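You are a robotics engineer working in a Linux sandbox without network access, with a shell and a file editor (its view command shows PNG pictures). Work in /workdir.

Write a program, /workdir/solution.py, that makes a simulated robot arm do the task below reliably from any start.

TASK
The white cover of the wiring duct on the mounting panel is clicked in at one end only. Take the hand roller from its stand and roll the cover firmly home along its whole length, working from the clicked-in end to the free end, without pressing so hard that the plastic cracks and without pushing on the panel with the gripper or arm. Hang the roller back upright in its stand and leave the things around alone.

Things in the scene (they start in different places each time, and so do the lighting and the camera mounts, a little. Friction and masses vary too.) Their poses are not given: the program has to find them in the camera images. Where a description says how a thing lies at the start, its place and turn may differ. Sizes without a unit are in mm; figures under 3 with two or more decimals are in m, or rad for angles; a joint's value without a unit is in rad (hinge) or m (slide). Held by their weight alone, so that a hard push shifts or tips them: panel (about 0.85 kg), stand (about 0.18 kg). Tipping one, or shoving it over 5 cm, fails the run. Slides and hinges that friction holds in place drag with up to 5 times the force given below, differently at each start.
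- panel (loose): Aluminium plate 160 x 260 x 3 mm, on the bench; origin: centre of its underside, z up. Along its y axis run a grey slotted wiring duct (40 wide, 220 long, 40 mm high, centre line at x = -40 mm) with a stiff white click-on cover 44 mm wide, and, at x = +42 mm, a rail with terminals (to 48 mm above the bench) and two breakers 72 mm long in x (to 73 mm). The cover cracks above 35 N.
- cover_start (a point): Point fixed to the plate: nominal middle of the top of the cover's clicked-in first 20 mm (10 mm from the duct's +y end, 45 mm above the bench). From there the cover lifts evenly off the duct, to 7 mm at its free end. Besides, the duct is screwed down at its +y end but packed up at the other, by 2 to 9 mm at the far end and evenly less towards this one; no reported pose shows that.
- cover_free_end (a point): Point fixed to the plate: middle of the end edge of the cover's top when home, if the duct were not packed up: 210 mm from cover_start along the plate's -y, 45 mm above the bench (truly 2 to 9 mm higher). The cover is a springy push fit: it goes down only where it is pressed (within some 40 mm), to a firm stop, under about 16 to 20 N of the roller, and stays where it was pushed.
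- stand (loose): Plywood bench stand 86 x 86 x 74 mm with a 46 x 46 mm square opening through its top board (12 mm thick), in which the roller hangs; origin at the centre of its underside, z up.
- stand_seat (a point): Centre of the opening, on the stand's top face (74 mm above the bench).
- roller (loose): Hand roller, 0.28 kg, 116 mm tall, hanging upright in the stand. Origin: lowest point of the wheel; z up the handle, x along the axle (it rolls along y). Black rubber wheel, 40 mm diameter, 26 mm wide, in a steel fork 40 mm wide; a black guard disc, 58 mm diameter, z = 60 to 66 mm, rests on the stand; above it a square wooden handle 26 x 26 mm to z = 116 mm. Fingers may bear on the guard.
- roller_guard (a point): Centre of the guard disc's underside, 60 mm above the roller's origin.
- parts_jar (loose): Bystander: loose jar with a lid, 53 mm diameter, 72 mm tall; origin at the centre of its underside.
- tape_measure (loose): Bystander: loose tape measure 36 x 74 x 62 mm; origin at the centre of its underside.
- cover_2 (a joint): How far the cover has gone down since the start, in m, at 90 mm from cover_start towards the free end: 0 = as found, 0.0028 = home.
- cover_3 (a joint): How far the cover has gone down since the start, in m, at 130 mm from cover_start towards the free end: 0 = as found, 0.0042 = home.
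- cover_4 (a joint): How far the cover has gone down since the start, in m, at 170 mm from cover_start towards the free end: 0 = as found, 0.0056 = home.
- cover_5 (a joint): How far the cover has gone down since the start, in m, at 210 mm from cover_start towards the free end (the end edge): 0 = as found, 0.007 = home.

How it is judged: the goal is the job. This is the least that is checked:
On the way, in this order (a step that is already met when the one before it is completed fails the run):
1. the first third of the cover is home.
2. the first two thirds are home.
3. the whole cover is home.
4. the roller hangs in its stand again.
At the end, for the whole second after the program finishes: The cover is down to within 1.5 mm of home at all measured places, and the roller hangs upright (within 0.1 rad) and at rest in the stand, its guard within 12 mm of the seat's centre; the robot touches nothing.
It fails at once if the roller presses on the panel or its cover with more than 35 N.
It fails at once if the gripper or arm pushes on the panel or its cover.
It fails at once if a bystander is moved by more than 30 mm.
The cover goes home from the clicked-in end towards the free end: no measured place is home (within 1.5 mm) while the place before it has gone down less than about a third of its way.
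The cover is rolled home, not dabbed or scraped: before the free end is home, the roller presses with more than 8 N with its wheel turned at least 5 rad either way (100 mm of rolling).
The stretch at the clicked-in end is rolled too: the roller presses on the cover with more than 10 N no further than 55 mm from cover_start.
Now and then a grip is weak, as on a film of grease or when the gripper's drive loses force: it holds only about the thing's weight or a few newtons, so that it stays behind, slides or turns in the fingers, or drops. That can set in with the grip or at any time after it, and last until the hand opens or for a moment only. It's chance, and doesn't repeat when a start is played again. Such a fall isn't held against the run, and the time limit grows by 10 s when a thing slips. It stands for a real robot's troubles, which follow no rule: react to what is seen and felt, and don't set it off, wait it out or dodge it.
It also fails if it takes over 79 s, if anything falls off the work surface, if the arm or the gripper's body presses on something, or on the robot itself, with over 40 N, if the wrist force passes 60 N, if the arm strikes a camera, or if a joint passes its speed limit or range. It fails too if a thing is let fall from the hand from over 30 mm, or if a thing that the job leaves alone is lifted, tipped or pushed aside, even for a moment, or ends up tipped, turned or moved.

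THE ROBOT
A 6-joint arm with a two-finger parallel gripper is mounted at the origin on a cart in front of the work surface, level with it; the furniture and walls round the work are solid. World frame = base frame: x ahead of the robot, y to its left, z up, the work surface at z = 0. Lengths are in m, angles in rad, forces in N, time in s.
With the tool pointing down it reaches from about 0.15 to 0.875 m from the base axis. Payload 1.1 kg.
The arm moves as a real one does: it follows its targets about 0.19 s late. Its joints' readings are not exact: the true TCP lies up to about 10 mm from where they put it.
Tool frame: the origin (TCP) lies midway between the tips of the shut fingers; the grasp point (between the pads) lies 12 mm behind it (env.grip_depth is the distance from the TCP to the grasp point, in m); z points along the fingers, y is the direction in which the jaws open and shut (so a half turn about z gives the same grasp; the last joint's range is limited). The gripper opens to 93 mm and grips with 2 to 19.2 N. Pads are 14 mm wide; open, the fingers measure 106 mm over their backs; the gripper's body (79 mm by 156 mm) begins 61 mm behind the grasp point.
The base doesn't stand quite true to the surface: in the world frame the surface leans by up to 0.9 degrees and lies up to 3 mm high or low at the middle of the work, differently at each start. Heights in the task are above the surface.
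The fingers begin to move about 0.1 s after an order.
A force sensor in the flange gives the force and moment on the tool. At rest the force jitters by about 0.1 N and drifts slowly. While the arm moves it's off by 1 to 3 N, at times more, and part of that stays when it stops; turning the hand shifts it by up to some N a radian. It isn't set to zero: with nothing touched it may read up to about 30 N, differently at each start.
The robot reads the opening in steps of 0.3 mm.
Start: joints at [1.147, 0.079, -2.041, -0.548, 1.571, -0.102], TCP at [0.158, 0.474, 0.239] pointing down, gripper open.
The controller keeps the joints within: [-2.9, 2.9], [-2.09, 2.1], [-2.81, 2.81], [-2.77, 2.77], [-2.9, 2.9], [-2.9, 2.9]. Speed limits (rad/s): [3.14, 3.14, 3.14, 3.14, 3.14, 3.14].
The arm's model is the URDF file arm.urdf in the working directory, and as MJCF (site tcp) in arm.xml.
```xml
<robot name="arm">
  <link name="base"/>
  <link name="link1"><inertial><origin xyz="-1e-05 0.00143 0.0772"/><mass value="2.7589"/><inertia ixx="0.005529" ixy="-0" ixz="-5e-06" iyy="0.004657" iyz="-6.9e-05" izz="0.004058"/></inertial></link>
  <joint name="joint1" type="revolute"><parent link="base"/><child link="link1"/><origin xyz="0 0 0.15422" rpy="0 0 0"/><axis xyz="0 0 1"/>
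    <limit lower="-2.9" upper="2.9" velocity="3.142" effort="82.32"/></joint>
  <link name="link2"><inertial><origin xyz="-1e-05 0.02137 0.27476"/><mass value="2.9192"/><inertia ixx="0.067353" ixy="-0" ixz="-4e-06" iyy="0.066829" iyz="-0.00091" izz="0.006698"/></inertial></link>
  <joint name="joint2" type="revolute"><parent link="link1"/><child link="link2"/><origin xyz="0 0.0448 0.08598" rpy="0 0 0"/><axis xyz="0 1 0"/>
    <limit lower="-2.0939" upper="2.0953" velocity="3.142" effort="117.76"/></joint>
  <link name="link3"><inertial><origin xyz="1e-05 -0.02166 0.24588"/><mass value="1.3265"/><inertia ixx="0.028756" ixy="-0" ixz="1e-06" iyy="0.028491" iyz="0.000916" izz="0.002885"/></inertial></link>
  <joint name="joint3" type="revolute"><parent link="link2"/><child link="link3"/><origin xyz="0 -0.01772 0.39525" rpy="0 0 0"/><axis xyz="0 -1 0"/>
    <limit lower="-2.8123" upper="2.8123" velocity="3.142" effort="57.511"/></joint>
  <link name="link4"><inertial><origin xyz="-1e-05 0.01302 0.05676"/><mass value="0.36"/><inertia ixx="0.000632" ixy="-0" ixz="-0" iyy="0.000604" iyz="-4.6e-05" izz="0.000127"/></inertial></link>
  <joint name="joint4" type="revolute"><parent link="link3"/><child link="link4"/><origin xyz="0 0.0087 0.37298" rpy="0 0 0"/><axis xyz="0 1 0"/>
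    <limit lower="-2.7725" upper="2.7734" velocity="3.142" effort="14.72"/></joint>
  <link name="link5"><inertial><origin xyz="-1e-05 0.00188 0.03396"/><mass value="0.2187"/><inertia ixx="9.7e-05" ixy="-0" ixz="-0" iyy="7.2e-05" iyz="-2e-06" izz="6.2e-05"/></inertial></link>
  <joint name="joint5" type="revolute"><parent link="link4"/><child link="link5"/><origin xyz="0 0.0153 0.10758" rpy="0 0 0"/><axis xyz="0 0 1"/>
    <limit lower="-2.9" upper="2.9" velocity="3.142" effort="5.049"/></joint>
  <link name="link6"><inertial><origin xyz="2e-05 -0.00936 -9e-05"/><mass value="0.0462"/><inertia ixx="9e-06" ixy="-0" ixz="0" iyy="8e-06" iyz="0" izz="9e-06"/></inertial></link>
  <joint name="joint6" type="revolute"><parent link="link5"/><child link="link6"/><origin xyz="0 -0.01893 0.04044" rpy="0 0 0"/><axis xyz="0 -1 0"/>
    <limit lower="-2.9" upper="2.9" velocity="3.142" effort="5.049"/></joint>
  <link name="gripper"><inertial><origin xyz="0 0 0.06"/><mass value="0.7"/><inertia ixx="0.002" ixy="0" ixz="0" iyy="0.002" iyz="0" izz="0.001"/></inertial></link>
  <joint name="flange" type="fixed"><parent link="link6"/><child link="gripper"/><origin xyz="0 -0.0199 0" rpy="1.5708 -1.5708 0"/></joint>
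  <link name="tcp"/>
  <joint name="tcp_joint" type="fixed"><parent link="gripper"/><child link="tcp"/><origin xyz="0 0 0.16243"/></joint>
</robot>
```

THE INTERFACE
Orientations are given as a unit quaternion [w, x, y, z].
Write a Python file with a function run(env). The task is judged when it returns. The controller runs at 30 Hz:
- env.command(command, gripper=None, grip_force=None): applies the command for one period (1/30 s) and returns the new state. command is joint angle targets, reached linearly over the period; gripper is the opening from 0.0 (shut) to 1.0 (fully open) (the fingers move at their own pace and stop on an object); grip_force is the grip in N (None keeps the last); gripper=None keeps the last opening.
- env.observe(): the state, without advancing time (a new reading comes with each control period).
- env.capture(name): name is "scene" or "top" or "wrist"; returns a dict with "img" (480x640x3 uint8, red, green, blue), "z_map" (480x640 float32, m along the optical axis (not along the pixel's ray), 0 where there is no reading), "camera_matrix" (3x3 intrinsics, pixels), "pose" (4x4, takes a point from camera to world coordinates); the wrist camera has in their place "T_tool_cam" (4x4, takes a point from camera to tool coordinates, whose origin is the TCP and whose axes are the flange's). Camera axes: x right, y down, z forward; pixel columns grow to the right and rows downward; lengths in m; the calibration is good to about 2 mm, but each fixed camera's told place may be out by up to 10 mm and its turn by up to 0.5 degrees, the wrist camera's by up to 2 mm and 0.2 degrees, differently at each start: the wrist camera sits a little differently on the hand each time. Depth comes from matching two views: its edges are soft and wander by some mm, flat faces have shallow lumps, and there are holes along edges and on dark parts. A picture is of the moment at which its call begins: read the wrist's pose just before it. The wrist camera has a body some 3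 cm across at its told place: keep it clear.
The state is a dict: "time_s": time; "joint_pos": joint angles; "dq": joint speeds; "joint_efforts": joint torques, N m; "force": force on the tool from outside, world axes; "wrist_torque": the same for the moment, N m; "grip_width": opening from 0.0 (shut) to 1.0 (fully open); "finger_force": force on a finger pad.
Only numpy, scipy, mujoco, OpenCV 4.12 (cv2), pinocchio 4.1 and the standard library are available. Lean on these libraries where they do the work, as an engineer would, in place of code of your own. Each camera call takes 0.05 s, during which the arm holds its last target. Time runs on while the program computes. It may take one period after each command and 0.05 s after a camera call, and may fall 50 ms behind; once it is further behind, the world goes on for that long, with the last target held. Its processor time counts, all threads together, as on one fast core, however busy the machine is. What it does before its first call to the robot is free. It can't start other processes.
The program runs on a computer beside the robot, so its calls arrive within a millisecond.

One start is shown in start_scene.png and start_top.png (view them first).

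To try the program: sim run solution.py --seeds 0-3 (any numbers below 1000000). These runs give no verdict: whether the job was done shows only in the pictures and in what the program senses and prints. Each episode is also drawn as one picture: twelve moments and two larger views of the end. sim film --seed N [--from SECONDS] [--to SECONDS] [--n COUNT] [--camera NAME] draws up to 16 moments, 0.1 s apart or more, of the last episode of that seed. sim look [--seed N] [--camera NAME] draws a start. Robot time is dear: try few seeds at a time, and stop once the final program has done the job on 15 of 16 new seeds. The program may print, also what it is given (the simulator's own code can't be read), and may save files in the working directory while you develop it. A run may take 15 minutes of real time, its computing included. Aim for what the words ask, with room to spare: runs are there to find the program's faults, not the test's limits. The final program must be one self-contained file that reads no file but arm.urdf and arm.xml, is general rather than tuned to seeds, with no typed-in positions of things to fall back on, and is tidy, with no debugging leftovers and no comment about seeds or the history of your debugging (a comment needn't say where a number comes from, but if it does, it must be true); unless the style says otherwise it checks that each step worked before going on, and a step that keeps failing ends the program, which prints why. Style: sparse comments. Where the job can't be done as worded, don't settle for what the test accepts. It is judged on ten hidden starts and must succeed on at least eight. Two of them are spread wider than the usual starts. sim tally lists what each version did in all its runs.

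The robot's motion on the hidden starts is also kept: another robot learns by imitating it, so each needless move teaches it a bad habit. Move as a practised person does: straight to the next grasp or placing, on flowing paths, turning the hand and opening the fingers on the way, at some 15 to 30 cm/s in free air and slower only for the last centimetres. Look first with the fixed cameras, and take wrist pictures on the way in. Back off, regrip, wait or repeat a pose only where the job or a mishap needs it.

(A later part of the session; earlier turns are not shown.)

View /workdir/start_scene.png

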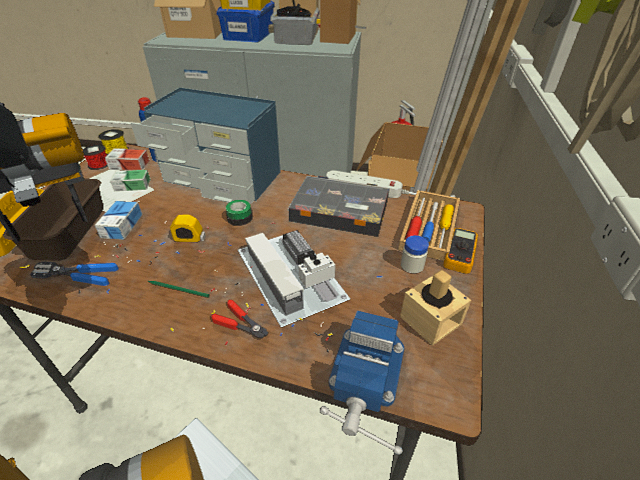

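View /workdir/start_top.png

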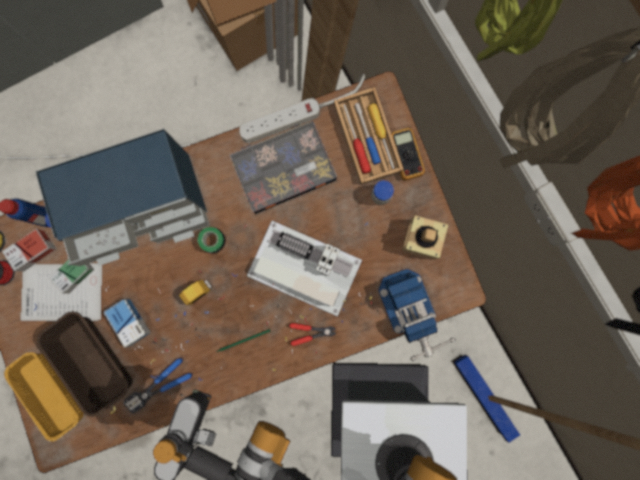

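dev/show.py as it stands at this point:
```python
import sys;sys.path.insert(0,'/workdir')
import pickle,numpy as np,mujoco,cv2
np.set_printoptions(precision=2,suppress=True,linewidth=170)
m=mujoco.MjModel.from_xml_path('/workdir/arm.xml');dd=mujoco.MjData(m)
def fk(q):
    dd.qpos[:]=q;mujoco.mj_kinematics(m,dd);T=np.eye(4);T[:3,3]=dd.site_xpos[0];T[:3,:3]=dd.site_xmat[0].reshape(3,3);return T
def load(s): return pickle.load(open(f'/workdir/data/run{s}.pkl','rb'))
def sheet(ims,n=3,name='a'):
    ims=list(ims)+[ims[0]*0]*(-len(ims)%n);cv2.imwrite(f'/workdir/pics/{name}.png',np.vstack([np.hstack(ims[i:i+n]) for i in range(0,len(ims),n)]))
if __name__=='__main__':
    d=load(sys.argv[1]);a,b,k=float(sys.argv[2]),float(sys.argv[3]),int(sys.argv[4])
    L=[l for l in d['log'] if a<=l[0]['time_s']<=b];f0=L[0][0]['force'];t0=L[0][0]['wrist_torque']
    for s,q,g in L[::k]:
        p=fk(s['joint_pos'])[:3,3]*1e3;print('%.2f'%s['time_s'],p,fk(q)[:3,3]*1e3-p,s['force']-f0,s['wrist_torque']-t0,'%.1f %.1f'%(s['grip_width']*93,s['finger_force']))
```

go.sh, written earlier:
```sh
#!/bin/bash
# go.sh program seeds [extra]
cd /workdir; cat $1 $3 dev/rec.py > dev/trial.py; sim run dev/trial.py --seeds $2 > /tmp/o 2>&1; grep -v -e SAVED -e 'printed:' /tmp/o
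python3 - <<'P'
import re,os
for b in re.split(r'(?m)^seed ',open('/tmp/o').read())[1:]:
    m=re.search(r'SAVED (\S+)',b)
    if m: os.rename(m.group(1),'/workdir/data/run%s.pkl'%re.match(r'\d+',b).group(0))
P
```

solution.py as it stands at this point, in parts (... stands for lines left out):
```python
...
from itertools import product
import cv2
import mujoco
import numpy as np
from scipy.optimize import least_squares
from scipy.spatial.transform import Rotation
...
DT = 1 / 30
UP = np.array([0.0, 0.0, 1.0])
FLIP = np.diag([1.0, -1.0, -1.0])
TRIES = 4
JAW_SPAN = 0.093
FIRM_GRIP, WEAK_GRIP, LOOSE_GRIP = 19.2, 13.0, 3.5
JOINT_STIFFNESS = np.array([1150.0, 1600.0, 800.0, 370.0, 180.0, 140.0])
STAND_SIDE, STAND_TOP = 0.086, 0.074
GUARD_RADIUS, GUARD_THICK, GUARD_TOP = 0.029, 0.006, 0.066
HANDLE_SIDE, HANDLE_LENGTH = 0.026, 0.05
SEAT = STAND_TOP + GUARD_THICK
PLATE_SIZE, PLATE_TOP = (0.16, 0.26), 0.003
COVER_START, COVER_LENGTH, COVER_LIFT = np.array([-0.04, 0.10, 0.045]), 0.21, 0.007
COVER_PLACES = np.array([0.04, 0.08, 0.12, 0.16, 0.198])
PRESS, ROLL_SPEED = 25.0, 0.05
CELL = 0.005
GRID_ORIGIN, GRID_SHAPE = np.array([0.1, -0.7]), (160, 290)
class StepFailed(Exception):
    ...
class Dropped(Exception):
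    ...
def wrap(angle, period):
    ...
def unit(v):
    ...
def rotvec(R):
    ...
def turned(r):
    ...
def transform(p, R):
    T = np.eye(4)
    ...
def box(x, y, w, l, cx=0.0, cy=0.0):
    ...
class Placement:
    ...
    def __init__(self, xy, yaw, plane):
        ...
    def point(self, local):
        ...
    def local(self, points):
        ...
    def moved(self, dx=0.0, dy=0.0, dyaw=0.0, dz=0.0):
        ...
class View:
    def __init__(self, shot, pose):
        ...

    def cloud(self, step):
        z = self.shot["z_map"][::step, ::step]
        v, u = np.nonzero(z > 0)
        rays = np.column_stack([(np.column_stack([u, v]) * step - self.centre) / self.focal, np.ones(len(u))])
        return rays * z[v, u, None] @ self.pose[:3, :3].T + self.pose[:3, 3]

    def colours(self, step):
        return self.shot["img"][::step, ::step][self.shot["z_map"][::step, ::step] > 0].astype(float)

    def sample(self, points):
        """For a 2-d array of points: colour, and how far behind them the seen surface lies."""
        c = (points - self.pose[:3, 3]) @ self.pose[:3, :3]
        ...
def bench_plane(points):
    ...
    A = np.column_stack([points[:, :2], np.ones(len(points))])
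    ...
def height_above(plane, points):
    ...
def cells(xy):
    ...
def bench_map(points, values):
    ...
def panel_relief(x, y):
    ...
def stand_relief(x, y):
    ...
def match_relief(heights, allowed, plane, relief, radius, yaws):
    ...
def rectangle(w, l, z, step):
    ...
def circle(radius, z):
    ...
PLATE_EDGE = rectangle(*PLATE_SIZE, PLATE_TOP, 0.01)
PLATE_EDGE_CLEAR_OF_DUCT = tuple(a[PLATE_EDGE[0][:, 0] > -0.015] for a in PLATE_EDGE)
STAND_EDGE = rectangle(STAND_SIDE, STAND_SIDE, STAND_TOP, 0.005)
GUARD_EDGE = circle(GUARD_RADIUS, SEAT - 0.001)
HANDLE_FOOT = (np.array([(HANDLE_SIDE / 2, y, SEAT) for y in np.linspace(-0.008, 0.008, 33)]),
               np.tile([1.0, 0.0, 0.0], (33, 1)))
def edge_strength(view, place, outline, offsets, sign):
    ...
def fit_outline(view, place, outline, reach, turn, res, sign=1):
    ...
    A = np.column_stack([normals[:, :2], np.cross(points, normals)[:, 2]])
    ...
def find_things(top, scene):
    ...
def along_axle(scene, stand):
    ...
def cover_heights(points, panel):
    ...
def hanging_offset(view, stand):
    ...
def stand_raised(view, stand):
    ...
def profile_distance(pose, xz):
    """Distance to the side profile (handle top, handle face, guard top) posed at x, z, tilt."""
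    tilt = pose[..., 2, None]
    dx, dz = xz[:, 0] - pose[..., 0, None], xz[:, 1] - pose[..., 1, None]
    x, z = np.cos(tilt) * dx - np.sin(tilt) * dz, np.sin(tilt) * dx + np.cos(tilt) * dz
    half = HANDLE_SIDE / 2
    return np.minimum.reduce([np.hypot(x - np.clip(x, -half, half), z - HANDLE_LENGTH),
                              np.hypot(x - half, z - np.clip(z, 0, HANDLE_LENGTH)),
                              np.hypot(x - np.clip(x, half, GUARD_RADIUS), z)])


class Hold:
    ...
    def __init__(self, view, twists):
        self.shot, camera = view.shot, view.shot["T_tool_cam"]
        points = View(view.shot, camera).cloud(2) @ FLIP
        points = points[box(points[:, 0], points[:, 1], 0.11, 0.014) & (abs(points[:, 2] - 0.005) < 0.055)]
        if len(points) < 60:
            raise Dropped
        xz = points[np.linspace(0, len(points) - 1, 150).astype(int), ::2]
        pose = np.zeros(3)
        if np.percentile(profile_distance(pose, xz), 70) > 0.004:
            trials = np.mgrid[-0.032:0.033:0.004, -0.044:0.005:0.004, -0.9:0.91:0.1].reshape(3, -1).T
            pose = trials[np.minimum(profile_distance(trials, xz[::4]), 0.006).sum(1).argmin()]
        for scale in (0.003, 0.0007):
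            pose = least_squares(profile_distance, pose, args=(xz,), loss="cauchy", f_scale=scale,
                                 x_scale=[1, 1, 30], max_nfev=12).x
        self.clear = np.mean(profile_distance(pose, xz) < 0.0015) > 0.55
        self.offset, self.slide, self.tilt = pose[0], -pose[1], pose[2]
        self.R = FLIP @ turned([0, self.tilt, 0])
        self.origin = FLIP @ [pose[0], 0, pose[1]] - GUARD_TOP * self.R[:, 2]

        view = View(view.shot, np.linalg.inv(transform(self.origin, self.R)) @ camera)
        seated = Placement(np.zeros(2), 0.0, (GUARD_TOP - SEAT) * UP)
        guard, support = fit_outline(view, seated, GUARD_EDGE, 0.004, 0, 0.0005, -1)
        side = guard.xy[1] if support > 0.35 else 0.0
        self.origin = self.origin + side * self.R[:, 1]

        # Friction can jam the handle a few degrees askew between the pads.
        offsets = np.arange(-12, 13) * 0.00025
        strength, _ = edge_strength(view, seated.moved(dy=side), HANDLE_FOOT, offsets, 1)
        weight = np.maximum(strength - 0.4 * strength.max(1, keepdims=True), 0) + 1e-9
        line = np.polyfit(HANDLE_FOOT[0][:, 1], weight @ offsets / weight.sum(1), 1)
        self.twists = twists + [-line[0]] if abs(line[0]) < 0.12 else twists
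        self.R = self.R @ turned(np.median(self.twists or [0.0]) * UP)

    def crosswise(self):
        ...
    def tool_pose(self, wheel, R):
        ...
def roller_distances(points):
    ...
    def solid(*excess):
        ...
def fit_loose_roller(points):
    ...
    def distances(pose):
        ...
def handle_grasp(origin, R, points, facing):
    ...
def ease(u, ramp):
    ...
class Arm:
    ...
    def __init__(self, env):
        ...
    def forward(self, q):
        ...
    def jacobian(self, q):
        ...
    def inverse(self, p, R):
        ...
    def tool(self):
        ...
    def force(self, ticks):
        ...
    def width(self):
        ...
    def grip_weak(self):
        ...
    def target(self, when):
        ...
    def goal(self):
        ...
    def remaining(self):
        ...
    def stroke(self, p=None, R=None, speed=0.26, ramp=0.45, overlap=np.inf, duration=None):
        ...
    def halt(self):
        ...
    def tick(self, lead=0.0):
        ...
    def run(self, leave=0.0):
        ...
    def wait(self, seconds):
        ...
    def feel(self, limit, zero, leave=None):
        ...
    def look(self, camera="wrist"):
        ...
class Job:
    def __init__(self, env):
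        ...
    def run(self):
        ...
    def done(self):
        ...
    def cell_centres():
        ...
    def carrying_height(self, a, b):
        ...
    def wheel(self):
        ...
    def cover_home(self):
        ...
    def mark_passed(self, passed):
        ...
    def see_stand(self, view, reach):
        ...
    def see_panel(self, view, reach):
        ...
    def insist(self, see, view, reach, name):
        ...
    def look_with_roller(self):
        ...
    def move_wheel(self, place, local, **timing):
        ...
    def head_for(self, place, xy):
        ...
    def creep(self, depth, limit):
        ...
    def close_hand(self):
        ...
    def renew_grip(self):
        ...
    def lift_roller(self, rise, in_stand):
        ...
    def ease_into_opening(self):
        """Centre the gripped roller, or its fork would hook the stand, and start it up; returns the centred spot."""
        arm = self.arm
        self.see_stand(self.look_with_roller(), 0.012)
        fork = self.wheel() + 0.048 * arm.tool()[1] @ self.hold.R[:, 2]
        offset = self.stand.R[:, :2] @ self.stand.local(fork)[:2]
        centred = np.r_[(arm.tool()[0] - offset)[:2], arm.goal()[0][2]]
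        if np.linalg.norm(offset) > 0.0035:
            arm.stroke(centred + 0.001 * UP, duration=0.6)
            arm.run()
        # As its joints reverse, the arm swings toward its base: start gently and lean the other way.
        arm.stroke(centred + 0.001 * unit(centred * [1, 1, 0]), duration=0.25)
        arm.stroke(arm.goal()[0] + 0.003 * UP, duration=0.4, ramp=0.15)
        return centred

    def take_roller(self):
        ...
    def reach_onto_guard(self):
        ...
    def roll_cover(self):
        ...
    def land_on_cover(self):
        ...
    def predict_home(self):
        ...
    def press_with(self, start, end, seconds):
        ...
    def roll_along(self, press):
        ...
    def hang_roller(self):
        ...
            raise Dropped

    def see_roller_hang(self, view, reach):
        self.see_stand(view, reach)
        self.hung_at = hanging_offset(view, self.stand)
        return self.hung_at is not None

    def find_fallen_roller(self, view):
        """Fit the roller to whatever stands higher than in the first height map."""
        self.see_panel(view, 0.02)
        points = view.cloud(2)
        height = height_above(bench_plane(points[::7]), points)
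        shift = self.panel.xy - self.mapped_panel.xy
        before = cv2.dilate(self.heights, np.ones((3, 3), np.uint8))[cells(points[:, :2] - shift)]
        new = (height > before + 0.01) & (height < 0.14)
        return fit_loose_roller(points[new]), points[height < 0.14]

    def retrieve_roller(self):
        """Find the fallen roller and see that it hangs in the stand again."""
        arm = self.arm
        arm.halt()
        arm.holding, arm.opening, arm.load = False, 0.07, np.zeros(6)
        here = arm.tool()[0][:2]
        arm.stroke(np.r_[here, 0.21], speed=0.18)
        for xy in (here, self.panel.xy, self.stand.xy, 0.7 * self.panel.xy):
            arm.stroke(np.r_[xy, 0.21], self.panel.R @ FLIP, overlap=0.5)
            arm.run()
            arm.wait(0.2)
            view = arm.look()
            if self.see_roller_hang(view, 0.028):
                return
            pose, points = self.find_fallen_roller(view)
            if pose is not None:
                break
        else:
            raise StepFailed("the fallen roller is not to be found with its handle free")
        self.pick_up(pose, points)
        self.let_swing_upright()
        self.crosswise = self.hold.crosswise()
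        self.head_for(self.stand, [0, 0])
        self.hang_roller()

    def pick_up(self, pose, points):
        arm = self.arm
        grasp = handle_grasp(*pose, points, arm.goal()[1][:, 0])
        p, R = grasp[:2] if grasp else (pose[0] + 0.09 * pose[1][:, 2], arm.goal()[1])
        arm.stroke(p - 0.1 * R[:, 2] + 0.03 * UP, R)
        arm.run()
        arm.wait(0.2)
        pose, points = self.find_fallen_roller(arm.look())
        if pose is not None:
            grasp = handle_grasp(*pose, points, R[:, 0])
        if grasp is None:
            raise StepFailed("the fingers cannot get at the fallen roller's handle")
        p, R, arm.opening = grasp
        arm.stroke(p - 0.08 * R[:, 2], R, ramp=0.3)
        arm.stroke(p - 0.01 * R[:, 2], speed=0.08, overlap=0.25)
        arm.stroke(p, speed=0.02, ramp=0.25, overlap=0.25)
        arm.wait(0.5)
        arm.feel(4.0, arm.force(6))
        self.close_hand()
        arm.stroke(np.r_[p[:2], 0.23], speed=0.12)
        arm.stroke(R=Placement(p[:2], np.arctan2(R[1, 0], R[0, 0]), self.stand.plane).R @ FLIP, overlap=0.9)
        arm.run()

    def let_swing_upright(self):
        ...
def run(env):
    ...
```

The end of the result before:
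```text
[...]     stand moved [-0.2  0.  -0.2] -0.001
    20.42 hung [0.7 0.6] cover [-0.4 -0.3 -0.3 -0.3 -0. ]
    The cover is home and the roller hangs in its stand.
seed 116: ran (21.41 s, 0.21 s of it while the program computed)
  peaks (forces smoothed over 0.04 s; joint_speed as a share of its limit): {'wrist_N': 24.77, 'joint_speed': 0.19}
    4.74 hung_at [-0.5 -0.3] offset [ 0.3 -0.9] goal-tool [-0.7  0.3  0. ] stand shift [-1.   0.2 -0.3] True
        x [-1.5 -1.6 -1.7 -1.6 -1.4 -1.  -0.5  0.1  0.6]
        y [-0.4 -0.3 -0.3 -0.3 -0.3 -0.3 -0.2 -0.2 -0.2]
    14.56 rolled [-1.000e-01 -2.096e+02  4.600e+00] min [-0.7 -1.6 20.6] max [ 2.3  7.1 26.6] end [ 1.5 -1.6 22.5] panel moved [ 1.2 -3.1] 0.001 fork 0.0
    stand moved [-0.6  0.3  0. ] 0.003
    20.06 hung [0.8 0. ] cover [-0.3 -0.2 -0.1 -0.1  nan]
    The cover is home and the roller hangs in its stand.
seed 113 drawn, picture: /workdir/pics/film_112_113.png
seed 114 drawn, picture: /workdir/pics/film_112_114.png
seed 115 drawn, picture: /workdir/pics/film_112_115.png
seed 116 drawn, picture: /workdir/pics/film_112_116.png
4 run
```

```bash
cd /workdir && sed -i 's/centred + 0.001 \* unit(centred/centred + 0.002 * unit(centred/' solution.py && cat > dev/v16.py <<'P'
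import sys;sys.path.insert(0,'/workdir/dev')
from show import *
import glob
print(sorted(glob.glob('/workdir/data/r_*')))
P
echo "MODE='drop';DELAY=3.2;LAST=1.0" > dev/m.py; grep -n "DELAY" -r dev/*.py | head -3; dev/go.sh solution.py 116-116 "dev/verb.py dev/lift.py dev/dbg.py dev/m.py dev/inj.py"
```

```text
dev/inj.py:2:# fault injection for testing: MODE at DELAY seconds after the first firm grip
dev/inj.py:10:        on=s.t0 is not None and not s.done and t>s.t0+DELAY
dev/m.py:1:MODE='drop';DELAY=3.2;LAST=1.0
seed 116: ran (49.42 s, 0.68 s of it while the program computed)
  peaks (forces smoothed over 0.04 s; joint_speed as a share of its limit): {'wrist_N': 25.87, 'joint_speed': 0.47}
     2.68 stand True [620.4  53.4] 0.236
     3.20 stand True [619.7  52.7] 0.244
     4.78 hold [-0.6  0.1 65.9] tilt 0.002 twist 0.046 slide -0.0001 clear 1 fork 0.00
     4.78 stand True [618.5  52.7] 0.243
    4.78 hung_at [-0.6 -0.7] offset [ 0.8 -1.2] goal-tool [-0.9  0.2  0. ] stand shift [-1.1  0.3 -0.4] True
     5.50 hold [-0.6 -0.1 66. ] tilt 0.001 twist 0.055 slide 0.0000 clear 1 fork 0.00
        x [-0.3 -0.4 -0.4 -0.3 -0.1  0.2  0.6  1.2  1. ]
        y [-0.8 -0.7 -0.5 -0.5 -0.4 -0.4 -0.3 -0.3 -0.2]
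     7.12 hold [ 0.2 -0.2 66. ] tilt -0.008 twist 0.050 slide -0.0000 clear 1 fork 0.00
     7.12 panel True [509.7 302.7] 0.561 None
    INJECT drop 7.7
     7.73 hold [-0.8 -0.3 65.9] tilt 0.003 twist 0.048 slide -0.0001 clear 1 fork 0.00
     7.73 panel True [510.4 302. ] 0.560 None
    The roller slipped out of the hand.
    10.55 stand False [618.5  52.7] 0.243
    10.55 panel True [510.7 301.9] 0.561 [1.3 3.  4.1 5.4 7. ]
      loose 1739 (array([0.371, 0.448, 0.058]), array([-0.52,  0.8 , -0.31]), array([0.14, 0.43, 0.89]), np.float64(0.48))
    12.75 panel False [510.7 301.9] 0.561 [1.3 3.  4.1 5.4 7. ]
      loose 2657 None
    18.58 hold [82.3  0.  77.9] tilt -0.531 twist -0.002 slide 0.0210 clear 0 fork 0.00
    19.33 hold [41.9  0.2 81.4] tilt -0.509 twist -0.012 slide 0.0237 clear 1 fork 1.00
    20.08 hold [32.9  0.  91.1] tilt -0.408 twist -0.004 slide 0.0305 clear 1 fork 1.00
    20.83 hold [33.2  0.1 91. ] tilt -0.410 twist -0.003 slide 0.0305 clear 1 fork 1.00
    21.58 hold [32.8 -0.1 91.1] tilt -0.406 twist -0.004 slide 0.0304 clear 1 fork 1.00
    22.33 hold [24.4  0.  94. ] tilt -0.324 twist -0.003 slide 0.0314 clear 1 fork 1.00
    22.68 hold [25.2 -0.  94. ] tilt -0.332 twist -0.008 slide 0.0316 clear 1 fork 1.00
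    25.40 hold [25.1  0.3 93.8] tilt -0.331 twist -0.007 slide 0.0314 clear 1 fork 1.00
    25.40 stand True [619.1  52.9] 0.240
    28.35 stand True [618.6  53.2] 0.242
    stand moved [-1.   0.7 -1. ] -0.002
    28.35 hung [1.1 0.3] cover [1.3 3.  4.1 5.4 7. ]
    29.93 stand True [618.4  50.4] -1.338
    30.45 stand True [617.7  50.3] -1.330
    32.00 hold [ 0.4 -0.  65.9] tilt -0.006 twist 0.001 slide -0.0001 clear 1 fork 0.00
    32.00 stand True [617.4  50.3] -1.329
    32.00 hung_at [-0.4  0.8] offset [0.1 1.9] goal-tool [-0.2 -0.8 -0. ] stand shift [-0.1 -0.3 -0.3] True
    32.75 hold [-1.2 -0.2 65.9] tilt 0.011 twist 0.002 slide -0.0001 clear 1 fork 0.00
        x [-0.5 -0.6 -0.6 -0.6 -0.6 -0.5 -0.4 -0.4 -0.3]
        y [-0.3 -0.4 -0.5 -0.5 -0.3 -0.   0.5  0.9  1.3]
    34.47 hold [-0.3 -0.  65.9] tilt 0.001 twist 0.001 slide -0.0001 clear 1 fork 0.00
    34.47 panel True [510.4 301.5] 0.571 [1.3 3.  4.1 5.4 7. ]
    35.08 hold [-0.1 -0.2 65.9] tilt 0.001 twist 0.001 slide -0.0001 clear 1 fork 0.00
    35.08 panel True [510.3 301.9] 0.562 [1.3 3.  4.1 5.4 7. ]
    38.37 hold [-0.2 -0.3 65.9] tilt 0.001 twist 0.001 slide -0.0001 clear 1 fork 0.00
    38.37 panel True [510.9 300.3] 0.560 [nan 3.  4.1 5.4 7. ]
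    39.62 hold [ 0.3  0.2 65.9] tilt -0.004 twist -0.002 slide -0.0001 clear 1 fork 0.00
    39.62 panel True [511.3 299.5] 0.559 [-0.1  0.1  4.1  5.2  7. ]
    40.70 hold [-0.  -0.3 65.8] tilt 0.000 twist -0.004 slide -0.0002 clear 1 fork 0.00
    40.70 panel True [511.8 298.7] 0.560 [-0.3 -0.2 -0.   5.2  7. ]
    42.08 rolled [  -0.3 -207.4    4.6] min [-2.1  0.5 18.8] max [ 3.   7.9 27.7] end [ 0.9  0.8 23.7] panel moved [ 1.5 -3.2] -0.002 fork 0.0
    42.95 hold [ 0.3  0.2 65.8] tilt -0.005 twist -0.005 slide -0.0002 clear 1 fork 0.00
    43.77 panel True [514.7 297.7] 0.542 [-0.3 -0.2 -0.1  0.2  0.4]
    45.12 hold [-0.9 -0.1 65.9] tilt 0.009 twist -0.004 slide -0.0001 clear 1 fork 0.00
    45.12 stand True [617.8  50.2] -1.330
    48.07 stand True [617.6  50.5] -1.330
    stand moved [-0.3 -0.   0.1] 0.001
    48.07 hung [0.1 0.1] cover [-0.3 -0.2 -0.1  0.2  0.4]
    The cover is home and the roller hangs in its stand.
seed 116 drawn, picture: /workdir/pics/film_113_116.png
1 run
```

```bash
cd /workdir && python3 - <<'P'
s=open('solution.py').read()
s=s.replace("x, z = np.cos(tilt) * dx - np.sin(tilt) * dz, np.sin(tilt) * dx + np.cos(tilt) * dz","x, z = abs(np.cos(tilt) * dx - np.sin(tilt) * dz), np.sin(tilt) * dx + np.cos(tilt) * dz")
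s=s.replace("np.hypot(x - np.clip(x, -half, half), z - HANDLE_LENGTH)","np.hypot(np.maximum(x - half, 0), z - HANDLE_LENGTH)")
s=s.replace("np.mgrid[-0.032:0.033:0.004, -0.044:0.005:0.004, -0.9:0.91:0.1]","np.mgrid[-0.04:0.041:0.004, -0.044:0.013:0.004, -1.5:1.51:0.125]")
s=s.replace("box(points[:, 0], points[:, 1], 0.11, 0.014)","box(points[:, 0], points[:, 1], 0.11, 0.014)")
open('solution.py','w').write(s)
P
echo "MODE='drop';DELAY=3.0;LAST=1.0" > dev/m.py; dev/go.sh solution.py 120-123 "dev/verb.py dev/dbg.py dev/m.py dev/inj.py" | cut -c1-170 | grep -v -e ' stand True' -e 'panel True'
```

```text
seed 120: ran (22.11 s, 0.24 s of it while the program computed)
  peaks (forces smoothed over 0.04 s; joint_speed as a share of its limit): {'wrist_N': 28.34, 'joint_speed': 0.2}
     4.78 hold [-1.7 -0.1 66.5] tilt 0.010 twist -0.020 slide 0.0005 clear 1 fork 0.00
     5.49 hold [-1.7 -0.3 66.5] tilt 0.010 twist -0.017 slide 0.0005 clear 1 fork 0.00
     6.81 hold [-1.8 -0.2 66.5] tilt 0.009 twist -0.014 slide 0.0005 clear 1 fork 0.00
     7.42 hold [-1.8 -0.1 66.5] tilt 0.011 twist -0.015 slide 0.0005 clear 1 fork 0.00
    INJECT drop 7.5083
    Weak grip: gripping again.
     8.54 hold [-2.6 -2.9 66.5] tilt 0.028 twist -0.015 slide 0.0005 clear 1 fork 0.00
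     8.99 hold [-3.8 -0.2 66.5] tilt 0.039 twist -0.017 slide 0.0005 clear 1 fork 0.00
     9.64 hold [-2.5 -0.2 66.3] tilt 0.011 twist -0.011 slide 0.0003 clear 1 fork 0.00
    11.79 hold [-3.4 -0.4 66.3] tilt 0.022 twist -0.009 slide 0.0003 clear 1 fork 0.00
    13.04 hold [-2.8 -0.2 66.4] tilt 0.016 twist -0.008 slide 0.0004 clear 1 fork 0.00
    14.16 hold [-3.  -0.2 66.3] tilt 0.018 twist -0.009 slide 0.0003 clear 1 fork 0.00
    15.51 rolled [   0.9 -206.9    5.9] min [-1.6 -0.3 22.8] max [ 3.7  7.2 28.2] end [ 0.9  1.9 24.4] panel moved [ 0.5 -2.7] 0.000 fork 0.0
    16.41 hold [-2.7 -0.1 66.4] tilt 0.016 twist -0.008 slide 0.0004 clear 1 fork 0.00
    17.81 hold [-2.5 -0.2 66.5] tilt 0.012 twist -0.009 slide 0.0005 clear 1 fork 0.00
    20.76 hung [ 0.8 -0.1] cover [-0.3 -0.2 -0.1 -0.1 -0.2]
    The cover is home and the roller hangs in its stand.
seed 121: ran (48.63 s, 0.62 s of it while the program computed)
  peaks (forces smoothed over 0.04 s; joint_speed as a share of its limit): {'wrist_N': 26.07, 'joint_speed': 0.42}
     5.09 hold [-1.   2.4 64.9] tilt 0.004 twist 0.057 slide -0.0011 clear 1 fork 0.00
     5.84 hold [-0.5  2.8 64.8] tilt -0.003 twist 0.056 slide -0.0012 clear 1 fork 0.00
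     7.69 hold [-1.6  1.9 64.7] tilt 0.008 twist 0.057 slide -0.0013 clear 1 fork 0.00
    INJECT drop 7.8083
    The roller slipped out of the hand.
     9.86 stand False [626.7  -5.7] 0.009
      loose 2909 (array([0.589, 0.596, 0.072]), array([ 0.42, -0.55,  0.72]), array([ 0.89,  0.42, -0.2 ]), np.float64(0.25))
      loose 1472 (array([0.488, 0.448, 0.055]), array([ 0.24,  0.93, -0.27]), array([-0.97,  0.25,  0.02]), np.float64(0.44))
    17.76 hold [10.  -2.4 48.4] tilt -0.009 twist -0.084 slide -0.0176 clear 0 fork 0.00
    18.51 hold [10.2  0.  48.1] tilt -0.015 twist -0.083 slide -0.0178 clear 0 fork 0.00
    19.26 hold [10.  0. 48.] tilt -0.012 twist -0.081 slide -0.0180 clear 0 fork 0.00
    20.01 hold [ 9.8 -0.9 48.2] tilt -0.009 twist -0.083 slide -0.0178 clear 0 fork 0.00
    20.76 hold [26.9  2.8 71.5] tilt -0.407 twist -0.080 slide 0.0109 clear 1 fork 1.00
    21.51 hold [25.9  2.8 72. ] tilt -0.396 twist -0.056 slide 0.0111 clear 1 fork 1.00
    21.86 hold [26.8  2.2 71.4] tilt -0.406 twist -0.006 slide 0.0108 clear 1 fork 1.00
    24.51 hold [27.   2.7 71.7] tilt -0.408 twist -0.017 slide 0.0111 clear 1 fork 1.00
    27.46 hung [1.2 0.6] cover None
    31.24 hold [-0.2  2.1 64.8] tilt 0.003 twist 0.002 slide -0.0012 clear 1 fork 0.00
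    31.99 hold [-0.1  1.9 64.9] tilt 0.001 twist 0.001 slide -0.0011 clear 1 fork 0.00
    33.88 hold [-0.1  2.1 64.7] tilt -0.001 twist 0.000 slide -0.0013 clear 1 fork 0.00
    34.49 hold [-0.2  2.1 64.7] tilt 0.001 twist -0.001 slide -0.0013 clear 1 fork 0.00
    37.74 hold [ 0.5  2.3 64.7] tilt -0.006 twist 0.000 slide -0.0013 clear 1 fork 0.00
    38.96 hold [ 0.8  2.2 64.7] tilt -0.008 twist 0.001 slide -0.0013 clear 1 fork 0.00
    40.11 hold [-0.8  1.9 64.7] tilt 0.009 twist 0.000 slide -0.0013 clear 1 fork 0.00
    41.39 rolled [  -0.3 -207.3    5.5] min [-1.7  0.8 21.7] max [ 2.4  7.2 29.6] end [-0.3  0.8 26.7] panel moved [ 0.1 -2. ] 0.000 fork 0.0
    42.26 hold [ 0.8  2.3 64.7] tilt -0.009 twist -0.001 slide -0.0013 clear 1 fork 0.00
    43.77 panel False [511.  311.2] -0.157 [0.8 0.5 0.4 0.7 nan]
    44.33 hold [-0.1  2.  64.8] tilt 0.000 twist -0.001 slide -0.0012 clear 1 fork 0.00
    47.27 hung [-0.1 -0.3] cover [0.8 0.5 0.4 0.7 nan]
    The cover is home and the roller hangs in its stand.
seed 122: ran (14.32 s, 0.85 s of it while the program computed)
  peaks (forces smoothed over 0.04 s; joint_speed as a share of its limit): {'wrist_N': 7.28, 'joint_speed': 0.34}
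     4.91 hold [-1.6  1.4 66.6] tilt 0.010 twist 0.007 slide 0.0006 clear 1 fork 0.00
     6.22 hold [-1.2  1.3 66.7] tilt 0.007 twist 0.007 slide 0.0007 clear 1 fork 0.00
    INJECT drop 7.6417
    The roller slipped out of the hand.
     9.59 stand False [576.3 -49.5] 0.053
      loose 2642 None
    10.92 stand False [576.3 -49.5] 0.053
      loose 2560 (array([0.519, 0.008, 0.047]), array([ 0.82,  0.53, -0.21]), array([-0.17,  0.58,  0.8 ]), np.float64(0.52))
      loose 2789 (array([0.519, 0.006, 0.048]), array([ 0.83,  0.53, -0.21]), array([ 0.18, -0.59, -0.79]), np.float64(0.45))
    Stopped: the fingers cannot get at the fallen roller's handle.
seed 123: ran (20.52 s, 1.08 s of it while the program computed)
  peaks (forces smoothed over 0.04 s; joint_speed as a share of its limit): {'wrist_N': 48.58, 'joint_speed': 0.4}
     5.12 hold [-0.7  0.8 64.6] tilt 0.006 twist 0.038 slide -0.0014 clear 1 fork 0.00
     5.88 hold [ 0.   0.6 64.5] tilt -0.002 twist 0.038 slide -0.0015 clear 1 fork 0.00
     7.72 hold [-0.2  0.8 64.4] tilt 0.001 twist 0.038 slide -0.0016 clear 1 fork 0.00
    INJECT drop 7.8417
    The roller slipped out of the hand.
     9.89 stand False [625.1 -20. ] -0.118
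      loose 2238 (array([0.477, 0.412, 0.06 ]), array([-0.01,  0.96, -0.28]), array([ 1.  ,  0.01, -0.01]), np.float64(0.45))
      loose 4458 (array([0.568, 0.636, 0.136]), array([ 0.34, -0.94,  0.04]), array([0.94, 0.34, 0.01]), np.float64(0.37))
    The roller slipped out of the hand.
    16.85 stand False [625.1 -20. ] -0.118
      loose 1240 (array([0.477, 0.411, 0.059]), array([-0.  ,  0.96, -0.28]), array([1.  , 0.01, 0.03]), np.float64(0.42))
      loose 5195 (array([0.568, 0.637, 0.136]), array([ 0.34, -0.94,  0.01]), array([0.94, 0.34, 0.01]), np.float64(0.36))
    Stopped: the fingers cannot get at the fallen roller's handle.
seed 120 drawn, picture: /workdir/pics/film_117_120.png
seed 121 drawn, picture: /workdir/pics/film_117_121.png
seed 122 drawn, picture: /workdir/pics/film_117_122.png
seed 123 drawn, picture: /workdir/pics/film_117_123.png
4 run
```

```bash
cd /workdir && python3 - <<'P'
import sys;sys.path.insert(0,'dev')
from show import *
ims=[]
for s in (122,123):
    d=load(s);ims+=[c['img'][...,::-1] for n,st,c in d['shots'][-3:]]
sheet(ims,3)
P
```

View /workdir/pics/a.png

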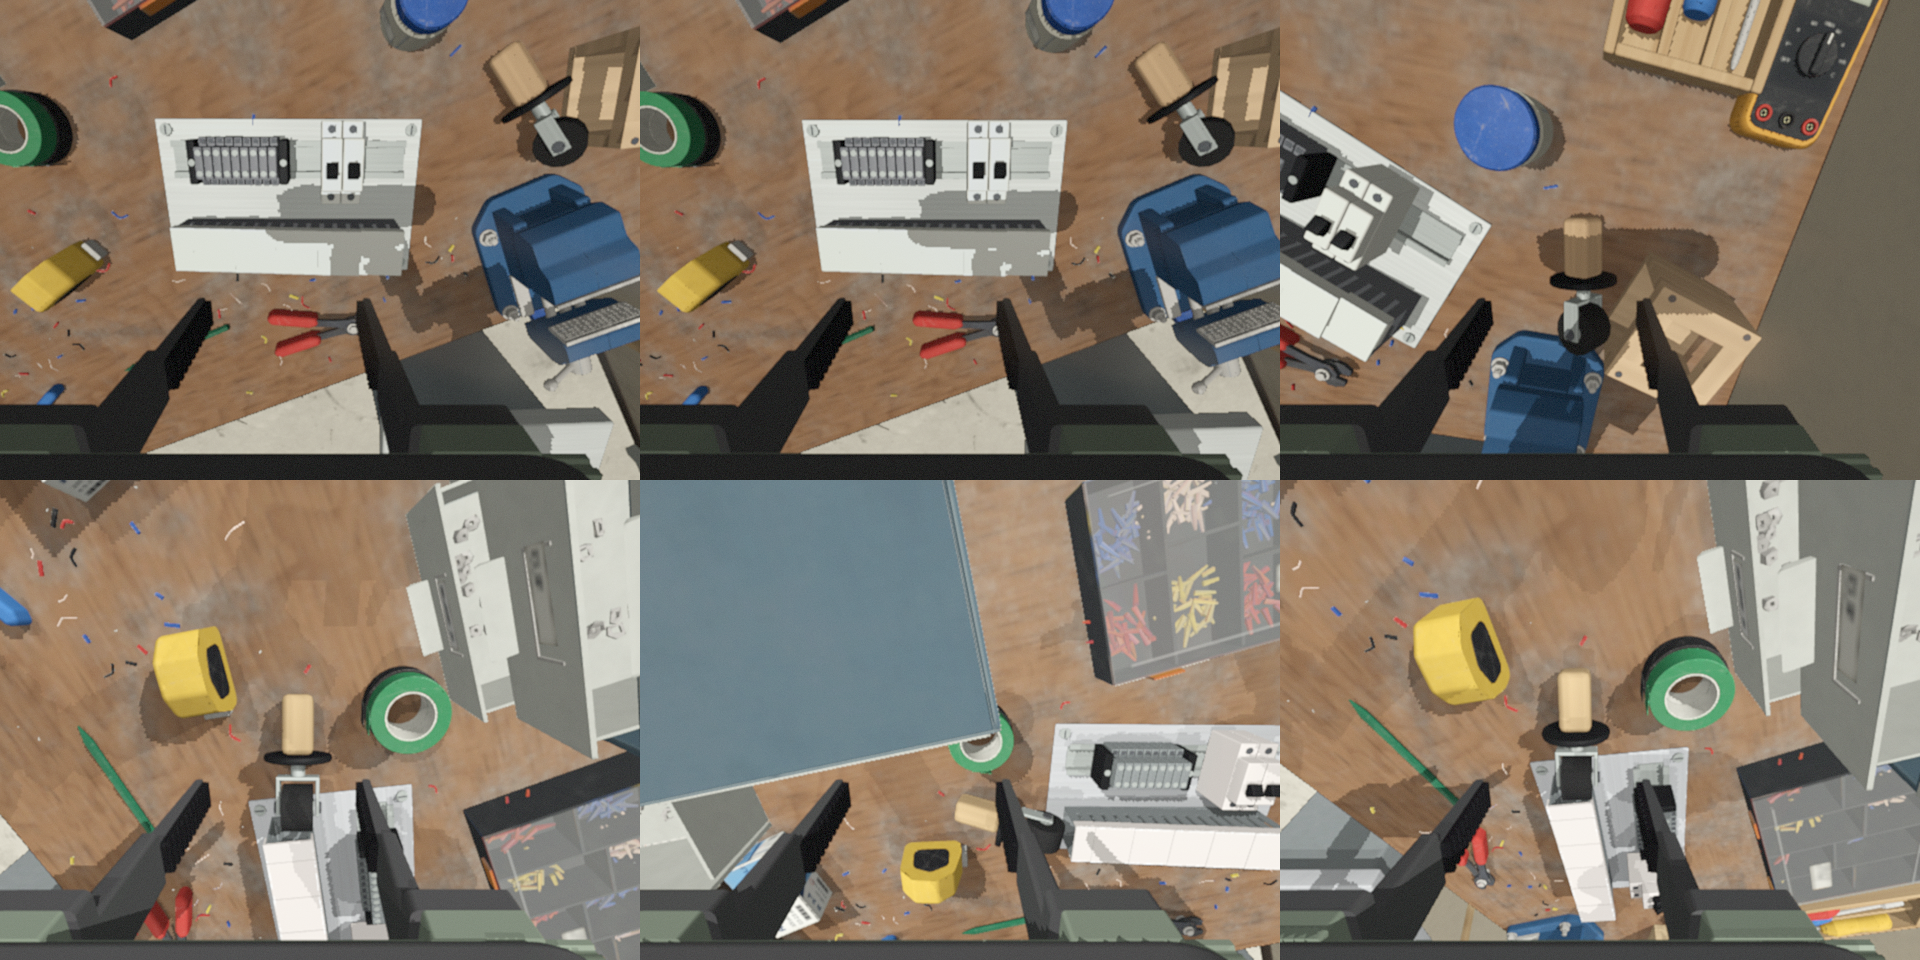

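```bash
cd /workdir && cat > dev/v16.py <<'P'
import sys;sys.path.insert(0,'/workdir/dev')
from show import *
import solution as S
d=load(122)
sh=d['shots']
top,scene=[S.View(c,c['pose']) for n,st,c in sh[:2]]
h,panel,stand=S.find_things(top,scene)
j=S.Job.__new__(S.Job);j.heights,j.panel,j.stand,j.mapped_panel=h,panel,stand,panel;j.cover=np.full(5,np.nan)
for n,st,c in sh[-2:]:
    v=S.View(c,fk(st['joint_pos'])@c['T_tool_cam'])
    pose,points=j.find_fallen_roller(v)
    if pose is None: continue
    origin,R=pose
    others = points[np.linalg.norm(points - origin, axis=1) < 0.3]
    others = others[np.minimum(*S.roller_distances((others - origin) @ R)) > 0.006]
    across=S.unit(np.cross(S.UP,R[:,2]));across*=np.sign(np.cross(across,-S.UP)@fk(st['joint_pos'])[:3,0])
    for lean in (0,.3,-.3):
        tool = np.column_stack([np.cross(across, -S.UP), across, -S.UP]) @ S.turned([0, lean, 0])
        p=origin+.1*R[:,2]+.004*tool[:,2];x,y,z=((others-p)@tool).T;box=S.box;opening=.044
        ms=[box(x, y, 0.018, opening + 0.016) & (abs(y) > 0.015) & (z < 0.002),box(x, y, 0.036, opening + 0.06) & (z < -0.04),box(x, y, 0.09, 0.166) & (z < -0.066),box(x, y, 0.05, 0.06, 0.082, 0.018) & (z < -0.115)]
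        print(p,[m.sum() for m in ms],[others[m].mean(0)*1e3 for m in ms if m.any()])
P
python3 dev/v16.py
```

```text
[0.6  0.06 0.02] [np.int64(0), np.int64(0), np.int64(0), np.int64(0)] []
[0.6  0.06 0.02] [np.int64(1), np.int64(0), np.int64(40), np.int64(0)] [array([607.93,  38.58,  18.4 ]), array([575.27,  -2.58,  77.5 ])]
[0.6  0.06 0.02] [np.int64(0), np.int64(0), np.int64(23), np.int64(0)] [array([626.01, 137.58,  78.25])]
[0.6  0.06 0.02] [np.int64(0), np.int64(28), np.int64(59), np.int64(0)] [array([600.51,  45.03, 133.16]), array([587.66,  46.34, 121.83])]
[0.6  0.06 0.02] [np.int64(0), np.int64(22), np.int64(256), np.int64(0)] [array([589.97,  29.37, 109.01]), array([594.48,  -3.69,  92.  ])]
[0.6  0.06 0.02] [np.int64(0), np.int64(0), np.int64(55), np.int64(0)] [array([608.18,  86.6 , 107.83])]
```

```bash
cd /workdir && python3 - <<'P'
s=open('solution.py').read()
a=s.index('    def find_fallen_roller(');b=s.index('    def retrieve_roller(')
s=s[:a]+'''    def find_fallen_roller(self, view, near, radius):
        """Fit the roller to low things that the first height map lacks; also returns the points seen."""
        self.see_panel(view, 0.02)
        points = view.without_hand().cloud(2)
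        height = height_above(bench_plane(points[::7]), points)
        shift = self.panel.xy - self.mapped_panel.xy
        before = cv2.dilate(self.heights, np.ones((3, 3), np.uint8))[cells(points[:, :2] - shift)]
        tall = cv2.dilate(bench_map(points, height > 0.135), np.ones((7, 7), np.uint8))[cells(points[:, :2])] > 0
        new = (height > before + 0.01) & ~tall & (np.linalg.norm(points[:, :2] - near, axis=1) < radius)
        return fit_loose_roller(points[new]), points

'''+s[b:]
s=s.replace("self.find_fallen_roller(view)\n","self.find_fallen_roller(view, xy, 0.25)\n")
s=s.replace('''        p, R = grasp[:2] if grasp else (pose[0] + 0.09 * pose[1][:, 2], arm.goal()[1])
''','''        middle = pose[0] + GUARD_TOP * pose[1][:, 2]
        p, R = grasp[:2] if grasp else (middle, arm.goal()[1])
''')
s=s.replace("self.find_fallen_roller(arm.look())","self.find_fallen_roller(arm.look(), middle[:2], 0.1)")
s=s.replace('''    def colours(self, step):''','''    def without_hand(self):
        """This wrist view less the fingers and the smeared depth round them."""
        z = self.shot["z_map"]
        hand = cv2.dilate(((z > 0) & (z < 0.165)).astype(np.uint8), np.ones((21, 21), np.uint8))
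        return View({**self.shot, "z_map": z * (hand == 0)}, self.pose)

    def colours(self, step):''')
open('solution.py','w').write(s)
P
cat > dev/v16.py <<'P'
import sys;sys.path.insert(0,'/workdir/dev')
from show import *
import solution as S
for seed in map(int,sys.argv[1:]):
  d=load(seed)
  sh=d['shots']
  top,scene=[S.View(c,c['pose']) for n,st,c in sh[:2]]
  h,panel,stand=S.find_things(top,scene)
  j=S.Job.__new__(S.Job);j.heights,j.panel,j.stand,j.mapped_panel=h,panel,stand,panel;j.cover=np.full(5,np.nan)
  for n,st,c in sh[-3:]:
    T=fk(st['joint_pos']);v=S.View(c,T@c['T_tool_cam'])
    z=c['z_map'];w=v.without_hand().cloud(2);loc=(w-T[:3,3])@T[:3,:3]
    pose,points=j.find_fallen_roller(v,T[:2,3],.25)
    print(seed,st['time_s'],'left near hand',np.sum(S.box(loc[:,0],loc[:,1],.06,.13)&(loc[:,2]<.04)),pose and (pose[0]*1e3,pose[1][:,2]))
    if pose:
        g=S.handle_grasp(*pose,points,T[:3,0]);print('   ',g and (g[0]*1e3,g[1][:,2],g[2]))
P
python3 dev/v16.py 122 123 111 117
```

```text
122 9.5917 left near hand 0 (array([517.96,   8.04,  46.99]), array([ 0.82,  0.53, -0.2 ]))
    (array([600.34,  61.11,  20.08]), array([ 0.,  0., -1.]), 0.044)
122 10.9167 left near hand 0 (array([518.67,   8.22,  47.48]), array([ 0.82,  0.53, -0.21]))
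    (array([600.78,  61.32,  19.5 ]), array([ 0.,  0., -1.]), 0.044)
122 12.7333 left near hand 0 (array([518.81,   5.58,  47.63]), array([ 0.82,  0.53, -0.2 ]))
    (array([601.27,  58.33,  20.2 ]), array([ 0.,  0., -1.]), 0.044)
123 11.9333 left near hand 0 (array([476.54, 412.65,  59.05]), array([-0.  ,  0.96, -0.28]))
    (array([476.28, 508.71,  24.26]), array([ 0.,  0., -1.]), 0.044)
123 16.85 left near hand 0 (array([477.91, 410.55,  57.66]), array([-0.01,  0.96, -0.27]))
    (array([477.01, 506.79,  23.51]), array([ 0.,  0., -1.]), 0.044)
123 18.8833 left near hand 0 (array([476.02, 413.21,  58.15]), array([ 0.  ,  0.96, -0.27]))
    (array([476.5 , 509.39,  23.81]), array([ 0.,  0., -1.]), 0.044)
111 5.4833 left near hand 983 (array([705.73, 121.56,  36.36]), array([ 0.52, -0.85, -0.09]))
    None
111 8.4667 left near hand 0 (array([502.61, 124.1 ,  49.65]), array([-0.04,  0.98, -0.19]))
    (array([499.28, 210.5 ,  31.29]), array([ 0.,  0., -1.]), 0.034)
111 10.4583 left near hand 0 (array([504.25, 123.82,  49.17]), array([-0.05,  0.98, -0.18]))
    (array([500.22, 210.21,  30.94]), array([ 0.,  0., -1.]), 0.034)
117 15.9667 left near hand 0 (array([546.94,  96.69,  55.34]), array([-0.14,  0.96, -0.25]))
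    (array([533.01, 192.56,  23.52]), array([ 0.,  0., -1.]), 0.044)
117 17.5167 left near hand 0 (array([535.68, 117.88,  51.34]), array([-0.04,  0.97, -0.24]))
    None
117 18.9 left near hand 0 (array([535.23, 123.84,  49.51]), array([-0.05,  0.97, -0.23]))
    None
```

```bash
cd /workdir && dev/go.sh solution.py 122-125 "dev/verb.py dev/dbg.py dev/m.py dev/inj.py" | cut -c1-170 | grep -v -e ' stand True' -e 'panel True' -e 'tilt -\?0.0.*slide -\?0.00.*clear 1'
```

```text
seed 122: stopped at 89.00 s: out of time (89.0 s, 0.62 s of it while the program computed)
  peaks (forces smoothed over 0.04 s; joint_speed as a share of its limit): {'wrist_N': 28.45, 'joint_speed': 0.39}
    INJECT drop 7.65
    The roller slipped out of the hand.
     9.60 stand False [576.3 -49.5] 0.053
      loose 1800 (array([0.506, 0.024, 0.051]), array([ 0.79,  0.56, -0.26]), array([-0.6 ,  0.79, -0.11]), np.float64(0.71))
      loose 1500 (array([0.51 , 0.021, 0.052]), array([ 0.78,  0.55, -0.29]), array([ 0.58, -0.81,  0.02]), np.float64(0.74))
    17.18 hold [76.6  0.  18.5] tilt -1.260 twist 0.030 slide -0.0017 clear 1 fork 0.00
    17.93 hold [-55.    0.6  72.5] tilt 0.654 twist 0.017 slide 0.0201 clear 1 fork 0.00
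    18.68 hold [-55.3   0.5  72.3] tilt 0.660 twist -0.000 slide 0.0201 clear 1 fork 0.00
    19.43 hold [-54.9   0.5  72.5] tilt 0.653 twist -0.000 slide 0.0201 clear 1 fork 0.00
    20.18 hold [-29.4   1.   85.9] tilt 0.362 twist -0.000 slide 0.0242 clear 1 fork 0.00
    20.93 hold [-28.8   1.   86.3] tilt 0.358 twist -0.000 slide 0.0244 clear 1 fork 0.00
    21.27 hold [-28.9   1.   86.3] tilt 0.358 twist -0.066 slide 0.0245 clear 1 fork 0.00
    22.32 hold [-30.4   1.2  85.5] tilt 0.372 twist -0.033 slide 0.0240 clear 1 fork 0.00
    25.27 hung [ 1.8 -1. ] cover None
    The roller is held crosswise.
    35.89 hung [ 0.9 -0.2] cover None
    40.16 hold [ 0.8  1.3 77.8] tilt -0.005 twist -0.004 slide 0.0118 clear 1 fork 0.00
    Weak grip: gripping again.
    52.26 rolled [   0.4 -207.2    7.4] min [-2.6  1.  23.6] max [ 2.   7.4 31.3] end [-0.2  2.1 26.7] panel moved [ 0.7 -2.5] 0.000 fork 0.0
    54.64 panel False [490.6 263.7] -0.062 [-0.9 -0.2  0.7  1.9  nan]
    The cover is not yet seen home.
    63.81 rolled [ 2.000e-01 -2.064e+02  7.200e+00] min [-0.7  0.8 26. ] max [ 1.4  4.6 30.8] end [ 0.   1.7 28.1] panel moved [ 0.8 -2.6] 0.000 fork 0.0
    66.19 panel False [490.7 265.5] -0.061 [-1.  -0.2  0.7  1.8  nan]
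    The cover is not yet seen home.
    69.72 hung [-0.1 -0.2] cover [-1.  -0.2  0.7  1.8  nan]
    82.66 rolled [   1.1 -206.5    7.5] min [-0.9  1.  23.6] max [ 1.8  4.3 28.7] end [ 0.7  1.3 26.1] panel moved [ 0.9 -2.5] 0.000 fork 0.0
    85.04 panel False [490.5 263.6] -0.061 [-1.  -0.   0.8  1.8  nan]
    The cover is not yet seen home.
seed 123: ran (59.11 s, 0.56 s of it while the program computed)
  peaks (forces smoothed over 0.04 s; joint_speed as a share of its limit): {'wrist_N': 25.77, 'joint_speed': 0.56}
    INJECT drop 7.825
    The roller slipped out of the hand.
     9.88 stand False [625.1 -20. ] -0.118
      loose 2004 (array([0.476, 0.418, 0.06 ]), array([-0.1 ,  0.95, -0.28]), array([ 0.99,  0.1 , -0.  ]), np.float64(0.52))
    12.02 panel False [521.  293.5] 0.123 None
      loose 1287 (array([0.474, 0.418, 0.059]), array([-0.08,  0.96, -0.28]), array([1.  , 0.09, 0.02]), np.float64(0.9))
    17.76 hold [85.2  0.  17.6] tilt -1.295 twist -0.020 slide -0.0004 clear 0 fork 0.00
    18.51 hold [86.1  0.  18.8] tilt -1.286 twist -0.027 slide 0.0003 clear 0 fork 0.00
    19.26 hold [-75.9   0.2  31. ] tilt 1.135 twist -0.020 slide 0.0032 clear 1 fork 0.00
    20.01 hold [-68.4  -0.6  42.5] tilt 0.984 twist -0.011 slide 0.0060 clear 1 fork 0.00
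    20.76 hold [-47.   -0.   63.1] tilt 0.655 twist -0.000 slide 0.0108 clear 1 fork 0.00
    21.51 hold [-47.3   0.   62.9] tilt 0.661 twist -0.000 slide 0.0108 clear 1 fork 0.00
    21.86 hold [-47.8   0.   62.5] tilt 0.665 twist -0.000 slide 0.0106 clear 1 fork 0.00
    24.51 hold [-48.2  -0.   62.4] tilt 0.671 twist -0.000 slide 0.0107 clear 1 fork 0.00
    27.46 hung [ 1.1 -2.3] cover None
    The roller is held crosswise.
    38.27 hung [0.3 0. ] cover None
    52.24 rolled [ 1.000e-01 -2.065e+02  2.200e+00] min [-1.7 -0.6 23. ] max [ 1.9  6.6 28.6] end [ 0.2  2.2 25.5] panel moved [ 0.3 -2.8] 0.000 fork 0.0
    57.76 hung [ 0.1 -0.9] cover [-0.3 -0.3 -0.2 -0.3 -0.1]
    The cover is home and the roller hangs in its stand.
seed 124: ran (47.14 s, 0.54 s of it while the program computed)
  peaks (forces smoothed over 0.04 s; joint_speed as a share of its limit): {'wrist_N': 23.29, 'joint_speed': 0.35}
    INJECT drop 7.8833
     8.18 hold [ -2.7  -2.4 111.5] tilt -0.050 twist 0.049 slide 0.0455 clear 1 fork 0.00
    The roller slipped out of the hand.
    10.67 stand False [596.8 -34.6] 0.397
      loose 1894 (array([0.476, 0.336, 0.085]), array([-0.03,  0.83, -0.55]), array([-1.  , -0.02,  0.02]), np.float64(0.49))
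      loose 1299 (array([0.477, 0.337, 0.084]), array([-0.02,  0.84, -0.55]), array([ 1.  ,  0.03, -0.  ]), np.float64(0.93))
    18.54 hold [62.4  0.  36.5] tilt -0.984 twist 0.019 slide -0.0001 clear 1 fork 0.00
    19.29 hold [64.7  0.  35. ] tilt -1.014 twist 0.009 slide 0.0001 clear 1 fork 0.00
    20.04 hold [ 3.8  1.3 90.5] tilt 0.048 twist -0.002 slide 0.0246 clear 1 fork 0.00
    20.39 hold [ 2.9  1.5 90.4] tilt 0.058 twist -0.023 slide 0.0245 clear 1 fork 0.00
    22.77 hold [ 3.3  0.9 90.3] tilt 0.052 twist -0.013 slide 0.0244 clear 1 fork 0.00
    25.73 hung [-0.1 -0.4] cover [1.1 2.7 4.  5.7 6.8]
    35.27 panel False [518.5 245.4] 0.068 [nan 2.7 0.8 1.9 3.2]
    36.29 panel False [518.5 245.4] 0.068 [ nan  nan  0.8 -1.1 -0. ]
    37.51 panel False [518.5 245.4] 0.068 [ nan  nan -8.7 -1.1 -0. ]
    39.62 rolled [  -0.4 -203.   -37.6] min [-2.5  0.4  2.3] max [ 5.7 18.1 26. ] end [ 5.6 17.6  7.2] panel moved [0. 0.] 0.000 fork 1.0
    41.17 panel False [518.5 245.4] 0.068 [ nan  nan -8.7 -3.3  nan]
    41.52 panel False [518.5 245.4] 0.068 [ nan  nan -8.7 -3.6  nan]
    41.84 panel False [518.5 245.4] 0.068 [ nan  nan -8.7 -3.6  nan]
    The cover is not yet seen home.
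    The roller is held crosswise.
    45.44 stand False [596.8 -34.6] 0.397
    45.79 stand False [596.8 -34.6] 0.397
    Stopped: the wrist camera does not find the stand.
seed 125: ran (16.33 s, 0.23 s of it while the program computed)
  peaks (forces smoothed over 0.04 s; joint_speed as a share of its limit): {'wrist_N': 27.9, 'joint_speed': 0.19}
    INJECT drop 7.55
    Weak grip: gripping again.
     8.60 hold [-5.3  5.4 83.2] tilt 0.058 twist -0.043 slide 0.0173 clear 1 fork 0.00
     9.05 hold [-5.6  5.2 83.1] tilt 0.062 twist -0.045 slide 0.0172 clear 1 fork 0.00
    10.47 hold [-6.2  0.  80.1] tilt 0.064 twist 0.055 slide 0.0142 clear 1 fork 0.00
    12.62 hold [-8.6  0.  79.2] tilt 0.092 twist 0.041 slide 0.0135 clear 1 fork 0.00
    13.83 hold [-9.9  6.  79.3] tilt 0.106 twist 0.027 slide 0.0137 clear 1 fork 0.00
    14.85 hold [-12.7   0.   79.2] tilt 0.135 twist 0.041 slide 0.0138 clear 1 fork 0.00
    Stopped: the wheel does not run along the cover.
seed 122 drawn, picture: /workdir/pics/film_121_122.png
seed 123 drawn, picture: /workdir/pics/film_121_123.png
seed 124 drawn, picture: /workdir/pics/film_121_124.png
seed 125 drawn, picture: /workdir/pics/film_121_125.png
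4 run
```

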